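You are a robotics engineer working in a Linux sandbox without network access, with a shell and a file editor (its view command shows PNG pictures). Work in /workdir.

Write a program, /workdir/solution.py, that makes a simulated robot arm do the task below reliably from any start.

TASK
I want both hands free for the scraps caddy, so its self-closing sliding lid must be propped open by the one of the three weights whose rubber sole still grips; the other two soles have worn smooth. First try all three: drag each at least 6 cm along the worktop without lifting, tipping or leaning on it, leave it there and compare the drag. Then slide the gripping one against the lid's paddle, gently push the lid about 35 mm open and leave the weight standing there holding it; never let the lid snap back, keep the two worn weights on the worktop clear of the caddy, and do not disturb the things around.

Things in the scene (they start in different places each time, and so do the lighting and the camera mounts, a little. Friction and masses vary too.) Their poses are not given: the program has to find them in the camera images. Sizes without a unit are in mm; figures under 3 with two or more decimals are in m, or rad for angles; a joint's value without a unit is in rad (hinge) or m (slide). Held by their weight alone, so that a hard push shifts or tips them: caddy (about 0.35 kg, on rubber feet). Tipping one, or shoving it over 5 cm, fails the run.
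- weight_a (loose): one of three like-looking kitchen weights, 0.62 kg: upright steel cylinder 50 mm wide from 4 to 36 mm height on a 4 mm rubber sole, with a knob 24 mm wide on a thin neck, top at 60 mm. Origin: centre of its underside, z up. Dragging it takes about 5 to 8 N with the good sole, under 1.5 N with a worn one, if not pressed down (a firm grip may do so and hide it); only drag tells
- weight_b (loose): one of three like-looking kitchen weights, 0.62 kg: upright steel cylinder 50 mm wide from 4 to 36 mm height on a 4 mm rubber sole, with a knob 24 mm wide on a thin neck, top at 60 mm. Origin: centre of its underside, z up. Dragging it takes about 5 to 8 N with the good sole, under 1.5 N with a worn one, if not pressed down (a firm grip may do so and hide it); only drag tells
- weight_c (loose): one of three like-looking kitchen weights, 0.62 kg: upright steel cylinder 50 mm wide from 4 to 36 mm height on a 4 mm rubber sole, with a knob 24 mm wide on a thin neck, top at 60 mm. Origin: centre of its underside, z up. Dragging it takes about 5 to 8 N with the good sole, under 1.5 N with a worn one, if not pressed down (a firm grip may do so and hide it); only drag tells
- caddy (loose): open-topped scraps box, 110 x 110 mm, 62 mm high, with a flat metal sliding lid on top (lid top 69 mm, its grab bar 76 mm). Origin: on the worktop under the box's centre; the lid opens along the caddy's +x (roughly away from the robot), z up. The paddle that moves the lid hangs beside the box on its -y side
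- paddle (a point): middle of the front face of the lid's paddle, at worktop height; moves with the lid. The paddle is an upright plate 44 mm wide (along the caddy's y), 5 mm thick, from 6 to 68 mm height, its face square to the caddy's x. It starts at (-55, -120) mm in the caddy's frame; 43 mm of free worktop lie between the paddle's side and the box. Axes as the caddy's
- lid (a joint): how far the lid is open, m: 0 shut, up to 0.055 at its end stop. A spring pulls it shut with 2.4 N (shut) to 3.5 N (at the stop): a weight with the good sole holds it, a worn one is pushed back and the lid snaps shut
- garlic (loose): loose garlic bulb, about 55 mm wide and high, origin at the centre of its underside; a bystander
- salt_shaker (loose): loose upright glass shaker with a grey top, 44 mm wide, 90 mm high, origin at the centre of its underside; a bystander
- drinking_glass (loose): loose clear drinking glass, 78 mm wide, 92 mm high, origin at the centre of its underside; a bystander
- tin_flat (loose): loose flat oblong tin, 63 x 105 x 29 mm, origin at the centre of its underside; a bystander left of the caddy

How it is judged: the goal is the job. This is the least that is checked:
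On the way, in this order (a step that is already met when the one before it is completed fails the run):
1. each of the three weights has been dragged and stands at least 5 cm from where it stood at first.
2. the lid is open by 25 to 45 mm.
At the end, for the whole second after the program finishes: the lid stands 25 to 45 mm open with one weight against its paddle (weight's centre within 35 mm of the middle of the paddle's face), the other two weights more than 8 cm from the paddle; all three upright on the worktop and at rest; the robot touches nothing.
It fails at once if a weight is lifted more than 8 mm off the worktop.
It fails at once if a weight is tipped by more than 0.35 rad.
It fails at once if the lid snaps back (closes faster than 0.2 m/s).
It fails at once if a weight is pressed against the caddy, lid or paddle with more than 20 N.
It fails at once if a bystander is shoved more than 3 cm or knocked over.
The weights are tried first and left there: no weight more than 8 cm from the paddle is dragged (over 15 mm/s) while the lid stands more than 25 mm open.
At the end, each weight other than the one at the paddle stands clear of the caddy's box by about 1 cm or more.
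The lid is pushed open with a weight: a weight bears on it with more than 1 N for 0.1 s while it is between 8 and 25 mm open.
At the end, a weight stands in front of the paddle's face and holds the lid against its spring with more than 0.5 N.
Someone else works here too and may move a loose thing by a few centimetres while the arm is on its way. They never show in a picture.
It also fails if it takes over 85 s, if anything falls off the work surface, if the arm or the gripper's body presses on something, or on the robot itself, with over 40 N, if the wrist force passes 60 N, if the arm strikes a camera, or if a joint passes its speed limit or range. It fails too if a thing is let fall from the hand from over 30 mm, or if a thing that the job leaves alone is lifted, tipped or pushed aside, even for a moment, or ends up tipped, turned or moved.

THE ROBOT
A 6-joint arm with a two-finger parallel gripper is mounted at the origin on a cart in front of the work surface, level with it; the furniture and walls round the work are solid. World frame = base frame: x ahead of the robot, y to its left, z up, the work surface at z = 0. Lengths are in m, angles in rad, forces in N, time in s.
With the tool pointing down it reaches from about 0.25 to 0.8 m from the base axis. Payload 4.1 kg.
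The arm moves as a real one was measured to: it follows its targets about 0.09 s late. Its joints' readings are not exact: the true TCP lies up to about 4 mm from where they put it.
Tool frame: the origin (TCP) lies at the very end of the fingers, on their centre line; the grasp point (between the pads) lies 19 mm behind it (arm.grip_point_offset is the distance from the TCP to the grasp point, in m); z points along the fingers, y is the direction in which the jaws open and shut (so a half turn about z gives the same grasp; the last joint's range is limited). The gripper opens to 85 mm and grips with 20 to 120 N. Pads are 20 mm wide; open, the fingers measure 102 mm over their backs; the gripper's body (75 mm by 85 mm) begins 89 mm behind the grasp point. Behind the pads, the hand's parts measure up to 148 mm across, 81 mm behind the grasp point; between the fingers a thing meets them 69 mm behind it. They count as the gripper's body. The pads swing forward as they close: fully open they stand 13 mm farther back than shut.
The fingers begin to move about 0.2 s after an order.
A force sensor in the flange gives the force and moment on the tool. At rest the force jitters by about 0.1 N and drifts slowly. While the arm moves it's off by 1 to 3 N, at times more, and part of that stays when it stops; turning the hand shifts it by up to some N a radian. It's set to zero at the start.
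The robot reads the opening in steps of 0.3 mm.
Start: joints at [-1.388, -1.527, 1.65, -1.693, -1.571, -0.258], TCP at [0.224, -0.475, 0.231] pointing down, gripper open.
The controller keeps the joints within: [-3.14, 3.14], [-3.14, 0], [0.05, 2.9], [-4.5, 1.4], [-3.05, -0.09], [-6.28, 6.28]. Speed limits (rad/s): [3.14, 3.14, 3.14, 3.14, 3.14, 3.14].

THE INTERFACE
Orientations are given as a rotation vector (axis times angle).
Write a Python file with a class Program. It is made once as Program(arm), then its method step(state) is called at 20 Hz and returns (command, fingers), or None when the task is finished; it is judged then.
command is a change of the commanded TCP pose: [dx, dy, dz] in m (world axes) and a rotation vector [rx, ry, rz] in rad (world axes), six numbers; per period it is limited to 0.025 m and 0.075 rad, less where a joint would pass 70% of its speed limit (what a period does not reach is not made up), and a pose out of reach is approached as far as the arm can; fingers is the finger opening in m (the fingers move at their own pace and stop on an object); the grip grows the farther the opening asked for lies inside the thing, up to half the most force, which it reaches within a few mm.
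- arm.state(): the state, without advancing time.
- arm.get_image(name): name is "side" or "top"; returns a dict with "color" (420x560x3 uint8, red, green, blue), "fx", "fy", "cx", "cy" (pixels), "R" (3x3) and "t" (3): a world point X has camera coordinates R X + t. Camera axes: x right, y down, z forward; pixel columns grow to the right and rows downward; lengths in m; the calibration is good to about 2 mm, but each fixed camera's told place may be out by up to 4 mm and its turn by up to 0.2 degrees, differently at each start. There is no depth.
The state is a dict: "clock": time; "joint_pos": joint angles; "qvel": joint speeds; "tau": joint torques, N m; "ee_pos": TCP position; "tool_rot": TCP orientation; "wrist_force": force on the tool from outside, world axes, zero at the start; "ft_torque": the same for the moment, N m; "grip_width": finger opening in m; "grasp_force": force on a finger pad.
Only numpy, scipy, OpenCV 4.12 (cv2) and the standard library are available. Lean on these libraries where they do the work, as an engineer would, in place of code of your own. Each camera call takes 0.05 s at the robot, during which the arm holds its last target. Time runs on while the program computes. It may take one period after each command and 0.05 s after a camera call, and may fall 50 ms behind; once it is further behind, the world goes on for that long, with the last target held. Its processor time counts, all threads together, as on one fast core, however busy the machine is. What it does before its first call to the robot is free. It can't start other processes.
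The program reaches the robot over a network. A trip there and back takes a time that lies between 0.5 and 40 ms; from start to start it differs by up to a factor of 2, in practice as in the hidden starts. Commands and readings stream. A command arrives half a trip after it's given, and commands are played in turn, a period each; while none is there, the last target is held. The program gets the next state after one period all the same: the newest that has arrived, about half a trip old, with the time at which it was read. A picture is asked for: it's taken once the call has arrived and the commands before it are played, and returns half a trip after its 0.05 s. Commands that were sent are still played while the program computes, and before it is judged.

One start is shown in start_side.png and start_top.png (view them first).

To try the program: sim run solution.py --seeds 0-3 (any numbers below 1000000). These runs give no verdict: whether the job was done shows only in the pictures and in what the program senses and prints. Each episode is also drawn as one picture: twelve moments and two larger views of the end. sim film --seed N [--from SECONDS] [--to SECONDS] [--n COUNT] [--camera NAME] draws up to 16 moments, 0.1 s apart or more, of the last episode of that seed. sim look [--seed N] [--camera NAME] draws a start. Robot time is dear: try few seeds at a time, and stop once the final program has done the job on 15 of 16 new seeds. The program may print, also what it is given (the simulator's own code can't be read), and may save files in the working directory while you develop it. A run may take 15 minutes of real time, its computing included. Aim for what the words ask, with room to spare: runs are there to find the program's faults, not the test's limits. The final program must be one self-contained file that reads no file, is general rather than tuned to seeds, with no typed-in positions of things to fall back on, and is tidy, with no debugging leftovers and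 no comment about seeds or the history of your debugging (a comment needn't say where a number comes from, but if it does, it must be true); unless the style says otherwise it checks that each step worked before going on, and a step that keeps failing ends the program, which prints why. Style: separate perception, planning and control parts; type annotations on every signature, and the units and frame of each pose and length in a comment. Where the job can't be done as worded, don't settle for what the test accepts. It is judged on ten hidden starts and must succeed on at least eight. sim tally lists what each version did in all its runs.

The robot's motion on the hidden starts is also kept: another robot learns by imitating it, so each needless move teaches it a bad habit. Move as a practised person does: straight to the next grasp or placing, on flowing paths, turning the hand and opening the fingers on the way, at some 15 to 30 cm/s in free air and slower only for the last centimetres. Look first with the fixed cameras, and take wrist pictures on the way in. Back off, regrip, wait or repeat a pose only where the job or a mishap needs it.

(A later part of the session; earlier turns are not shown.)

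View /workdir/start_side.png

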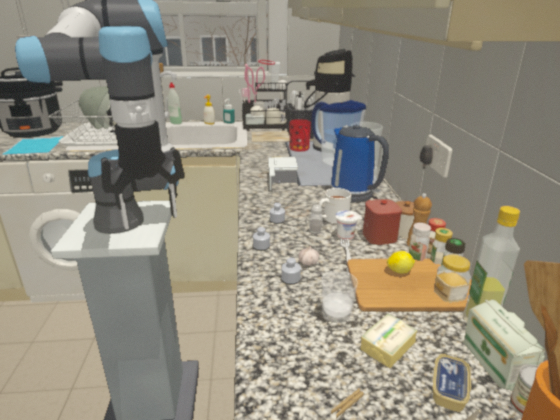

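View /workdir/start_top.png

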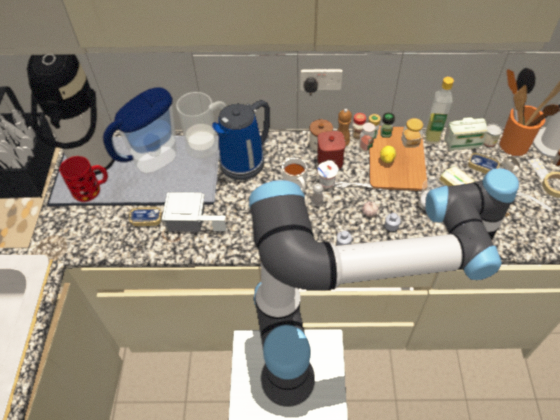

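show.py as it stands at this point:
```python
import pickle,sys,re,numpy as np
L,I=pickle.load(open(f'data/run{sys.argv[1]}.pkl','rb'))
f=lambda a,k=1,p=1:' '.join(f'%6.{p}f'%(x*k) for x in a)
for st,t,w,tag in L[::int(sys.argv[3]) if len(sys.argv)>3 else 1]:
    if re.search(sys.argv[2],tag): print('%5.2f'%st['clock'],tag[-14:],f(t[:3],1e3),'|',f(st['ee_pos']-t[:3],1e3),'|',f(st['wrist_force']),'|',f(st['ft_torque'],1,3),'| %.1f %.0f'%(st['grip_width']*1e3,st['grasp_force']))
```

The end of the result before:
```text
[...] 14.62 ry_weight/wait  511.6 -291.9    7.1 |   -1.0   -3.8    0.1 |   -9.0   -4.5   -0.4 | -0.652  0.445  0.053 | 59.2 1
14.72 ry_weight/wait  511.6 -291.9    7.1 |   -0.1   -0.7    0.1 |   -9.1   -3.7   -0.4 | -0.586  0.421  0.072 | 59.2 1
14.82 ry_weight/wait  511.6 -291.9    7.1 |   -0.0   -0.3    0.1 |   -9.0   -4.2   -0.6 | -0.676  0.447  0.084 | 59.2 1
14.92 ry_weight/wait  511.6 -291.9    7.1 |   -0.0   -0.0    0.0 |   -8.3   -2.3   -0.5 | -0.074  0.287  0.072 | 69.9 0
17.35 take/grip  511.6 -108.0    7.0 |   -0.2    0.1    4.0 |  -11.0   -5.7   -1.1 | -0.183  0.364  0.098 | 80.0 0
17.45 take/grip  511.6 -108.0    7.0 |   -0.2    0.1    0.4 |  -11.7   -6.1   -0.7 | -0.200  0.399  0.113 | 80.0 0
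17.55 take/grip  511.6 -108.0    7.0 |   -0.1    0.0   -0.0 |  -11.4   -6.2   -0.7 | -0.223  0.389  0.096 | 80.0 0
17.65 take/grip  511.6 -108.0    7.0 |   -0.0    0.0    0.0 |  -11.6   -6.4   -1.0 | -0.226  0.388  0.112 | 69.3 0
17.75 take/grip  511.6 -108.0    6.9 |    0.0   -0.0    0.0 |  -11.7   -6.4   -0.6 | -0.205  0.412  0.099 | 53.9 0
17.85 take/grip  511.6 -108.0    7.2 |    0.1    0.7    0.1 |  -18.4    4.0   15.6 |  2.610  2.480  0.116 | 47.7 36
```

```bash
cd /workdir; python3 show.py 2 'grip|slide' 1 | awk 'NR<16' ; echo; python3 show.py 2 'slide' 1 | tail -64| awk 'NR%2==0||NR>54'; echo;  python3 show.py 3 'slide' 1 | tail -64| awk 'NR%2==0||NR>54'; sim film --seed 3 --from 21 --to 21.2 --n 1 --camera side;  sim film --seed 2 --from 20 --to 20.2 --n 1 --camera side
```

```text
16.96 take/grip  527.3  -87.6    7.0 |   -0.2    0.1    4.0 |    0.5    2.8   -0.9 | -0.008  0.010 -0.003 | 80.0 0
17.01 take/grip  527.3  -87.6    7.0 |   -0.1    0.1    1.6 |    0.8    2.4   -1.1 | -0.022 -0.033 -0.003 | 80.0 0
17.06 take/grip  527.3  -87.6    7.0 |   -0.2    0.1    0.4 |   -0.1    2.5   -0.5 | -0.028 -0.002 -0.007 | 80.0 0
17.11 take/grip  527.3  -87.6    7.0 |   -0.1    0.0    0.0 |   -0.3    2.6   -0.3 | -0.027 -0.003 -0.012 | 80.0 0
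17.16 take/grip  527.3  -87.6    7.0 |   -0.1    0.0   -0.0 |   -0.6    2.4   -0.1 | -0.018  0.011 -0.012 | 80.0 0
17.21 take/grip  527.3  -87.6    7.0 |   -0.0    0.0   -0.0 |   -0.5    2.5   -0.4 | -0.021 -0.017 -0.010 | 76.6 0
17.26 take/grip  527.3  -87.6    7.0 |   -0.0    0.0   -0.0 |   -0.4    2.5   -0.3 | -0.026 -0.001 -0.013 | 69.3 0
17.31 take/grip  527.3  -87.6    7.0 |   -0.0    0.0    0.0 |   -0.4    2.5   -0.4 | -0.023 -0.000 -0.009 | 61.6 0
17.36 take/grip  527.3  -87.6    7.0 |   -0.0   -0.0   -0.0 |   -1.2   -4.8    4.4 | -2.732  0.090 -0.011 | 54.3 5
17.41 take/grip  527.3  -87.6    7.1 |    0.4   -1.0    0.4 |   -5.2   -2.2   12.1 | -1.416  1.451  0.039 | 48.7 18
17.46 take/grip  527.3  -87.6    7.2 |    0.4   -1.0    0.6 |   -5.7   -2.5   13.8 | -1.364  1.658  0.052 | 47.7 36
17.51 take/grip  527.3  -87.6    7.3 |    0.4   -1.0    0.6 |   -3.7   -3.3    9.9 | -1.583  1.069  0.041 | 47.7 37
17.56 slide  525.9  -85.2    7.3 |    1.8   -3.4    0.5 |   -2.6   -3.5    8.0 | -1.664  0.745  0.038 | 47.7 37
17.67 slide  524.4  -82.7    7.4 |    3.3   -5.8    0.5 |   -1.0   -4.5    5.4 | -1.909  0.271  0.024 | 47.7 36
17.72 slide  522.8  -80.1    7.4 |    4.5   -7.6    0.5 |    2.8   -4.6    1.9 | -1.871 -0.865  0.023 | 47.7 36

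17.67 slide  524.4  -82.7    7.4 |    3.3   -5.8    0.5 |   -1.0   -4.5    5.4 | -1.909  0.271  0.024 | 47.7 36
17.77 slide  519.6  -74.7    7.4 |    6.6  -11.0    0.5 |    2.3   -3.5    1.2 | -1.623 -0.892 -0.010 | 47.7 36
17.87 slide  512.7  -63.0    7.5 |   10.1  -16.8    0.4 |    3.1   -3.7    2.0 | -1.695 -0.976  0.002 | 47.7 36
17.97 slide  505.6  -51.2    7.5 |   11.0  -18.0    0.4 |    3.0   -3.0    2.4 | -1.584 -0.906  0.021 | 47.7 36
18.07 slide  498.4  -39.5    7.6 |   11.1  -18.0    0.4 |    3.2   -2.6    3.2 | -1.483 -0.872  0.011 | 47.7 36
18.17 slide  491.0  -27.9    7.6 |   11.4  -17.8    0.4 |    4.1   -2.9    2.1 | -1.443 -0.846  0.017 | 47.7 36
18.27 slide  483.5  -16.4    7.7 |   11.6  -17.6    0.4 |    3.4   -2.3    1.8 | -1.415 -0.865  0.023 | 47.7 36
18.37 slide  475.8   -5.0    7.7 |   11.8  -17.5    0.4 |    2.7   -2.7    2.6 | -1.423 -0.902 -0.007 | 47.7 36
18.47 slide  468.4    6.6    7.7 |   11.6  -17.5    0.4 |    3.5   -1.6    2.0 | -1.398 -0.881  0.012 | 47.7 36
18.57 slide  461.5   18.5    7.8 |   11.0  -17.9    0.4 |    3.0   -1.2    0.8 | -1.428 -0.859  0.028 | 47.7 36
18.67 slide  455.5   30.9    7.8 |    9.8  -18.6    0.4 |    3.8   -4.3    2.0 | -1.535 -0.824  0.025 | 47.7 36
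18.77 slide  450.9   43.8    7.9 |    8.0  -19.4    0.4 |    3.1   -2.5    2.4 | -1.645 -0.707  0.005 | 47.7 36
18.87 slide  447.9   57.2    7.9 |    5.7  -20.2    0.3 |    2.6   -3.9    1.9 | -1.753 -0.548  0.026 | 47.7 36
18.97 slide  446.5   70.9    7.9 |    3.4  -20.7    0.4 |    1.0   -3.4    2.3 | -1.923 -0.377  0.003 | 47.7 36
19.07 slide  446.1   84.6    8.0 |    1.6  -21.0    0.3 |   -0.7   -5.2    2.7 | -2.053 -0.172  0.009 | 47.7 36
19.17 slide  445.8   98.4    8.1 |    0.9  -21.0    0.2 |   -0.5   -4.2    3.5 | -2.025 -0.065 -0.006 | 47.7 36
19.27 slide  445.5  112.1    8.1 |    0.9  -20.9    0.2 |   -0.2   -5.3    2.7 | -1.880 -0.054  0.001 | 47.7 36
19.37 slide  444.8  125.5    8.2 |    1.2  -20.5    0.1 |   -0.0   -3.5    1.4 | -1.752 -0.098 -0.013 | 47.7 36
19.47 slide  444.3  132.1    8.2 |    1.0  -13.5    0.1 |    0.5   -2.3    1.4 | -1.528 -0.094 -0.000 | 47.7 36
19.57 open_lid/slide  445.0  134.2    8.2 |   -0.2   -5.4    0.1 |   -0.2   -1.8    0.6 | -1.410 -0.120 -0.012 | 47.7 36
19.73 open_lid/slide  447.6  134.3    8.3 |   -3.1   -0.8   -0.0 |   -6.1   -5.5    7.6 | -2.154  1.663  0.004 | 47.7 37

19.02 slide  525.5   33.1    7.4 |    3.2   -3.4    0.1 |   -4.2   -0.8    4.2 | -0.203  0.822  0.008 | 47.7 37
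19.12 slide  518.2   40.7    7.3 |    9.2   -9.7    0.1 |    0.8   -3.3   -2.1 | -0.881 -0.753 -0.000 | 47.7 37
19.22 slide  508.5   50.4    7.3 |   14.2  -14.5    0.2 |    1.0   -3.8   -1.3 | -0.929 -0.908 -0.005 | 47.7 36
19.32 slide  498.6   59.8    7.3 |   15.7  -15.2    0.2 |    2.2   -4.2   -2.1 | -0.941 -0.912  0.007 | 47.7 36
19.42 slide  488.2   68.8    7.3 |   16.3  -14.6    0.2 |    1.1   -3.9   -1.1 | -0.834 -0.866  0.009 | 47.7 36
19.52 slide  477.5   77.5    7.3 |   16.8  -14.0    0.2 |    2.0   -3.5   -1.3 | -0.844 -0.961  0.016 | 47.7 36
19.62 slide  467.3   86.6    7.3 |   16.7  -14.3    0.3 |    2.2   -3.5   -0.8 | -0.882 -1.024  0.020 | 47.7 36
19.72 slide  458.7   97.3    7.4 |   14.8  -16.1    0.3 |    1.5   -3.6   -0.3 | -0.982 -0.999  0.020 | 47.7 36
19.82 slide  453.3  109.9    7.4 |   10.6  -19.0    0.3 |    2.6   -6.1    0.9 | -1.262 -0.903  0.024 | 47.7 37
19.92 slide  450.9  123.4    7.4 |    5.9  -21.0    0.3 |   -1.7   -6.1    1.2 | -1.621 -0.596  0.013 | 47.7 37
20.02 slide  450.2  137.1    7.5 |    2.6  -21.9    0.3 |   -1.8   -6.9    2.2 | -2.008 -0.306 -0.001 | 47.7 37
20.12 slide  450.1  150.9    7.5 |    1.0  -22.1    0.2 |   -2.2   -8.4    0.8 | -2.013 -0.068  0.007 | 47.7 37
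20.22 slide  450.2  164.6    7.6 |    0.3  -22.1    0.1 |   -2.4   -5.6   -0.1 | -1.783 -0.002 -0.007 | 47.7 37
20.32 slide  450.6  178.3    7.6 |   -0.3  -22.0    0.1 |   -3.0   -5.1    0.2 | -1.743  0.050  0.004 | 47.7 37
20.42 slide  451.2  189.6    7.6 |   -0.6  -19.5    0.0 |   -2.6   -6.4   -0.7 | -1.632  0.099  0.007 | 47.7 37
20.52 slide  451.4  193.5    7.6 |   -0.4  -10.5   -0.0 |   -2.8   -5.0    0.7 | -1.393  0.095 -0.004 | 47.7 37
20.69 open_lid/slide  453.3  193.5    7.7 |   -1.8   -1.0    0.0 |   -3.0   -6.2    1.3 | -1.747  0.149 -0.001 | 47.7 37
20.79 open_lid/slide  456.3  193.5    7.9 |   -4.4   -0.8   -0.3 |  -18.1   -9.8   17.2 | -2.725  4.636 -0.021 | 47.7 38
picture: /workdir/pics/part_1_3.png
picture: /workdir/pics/part_2_2.png
```

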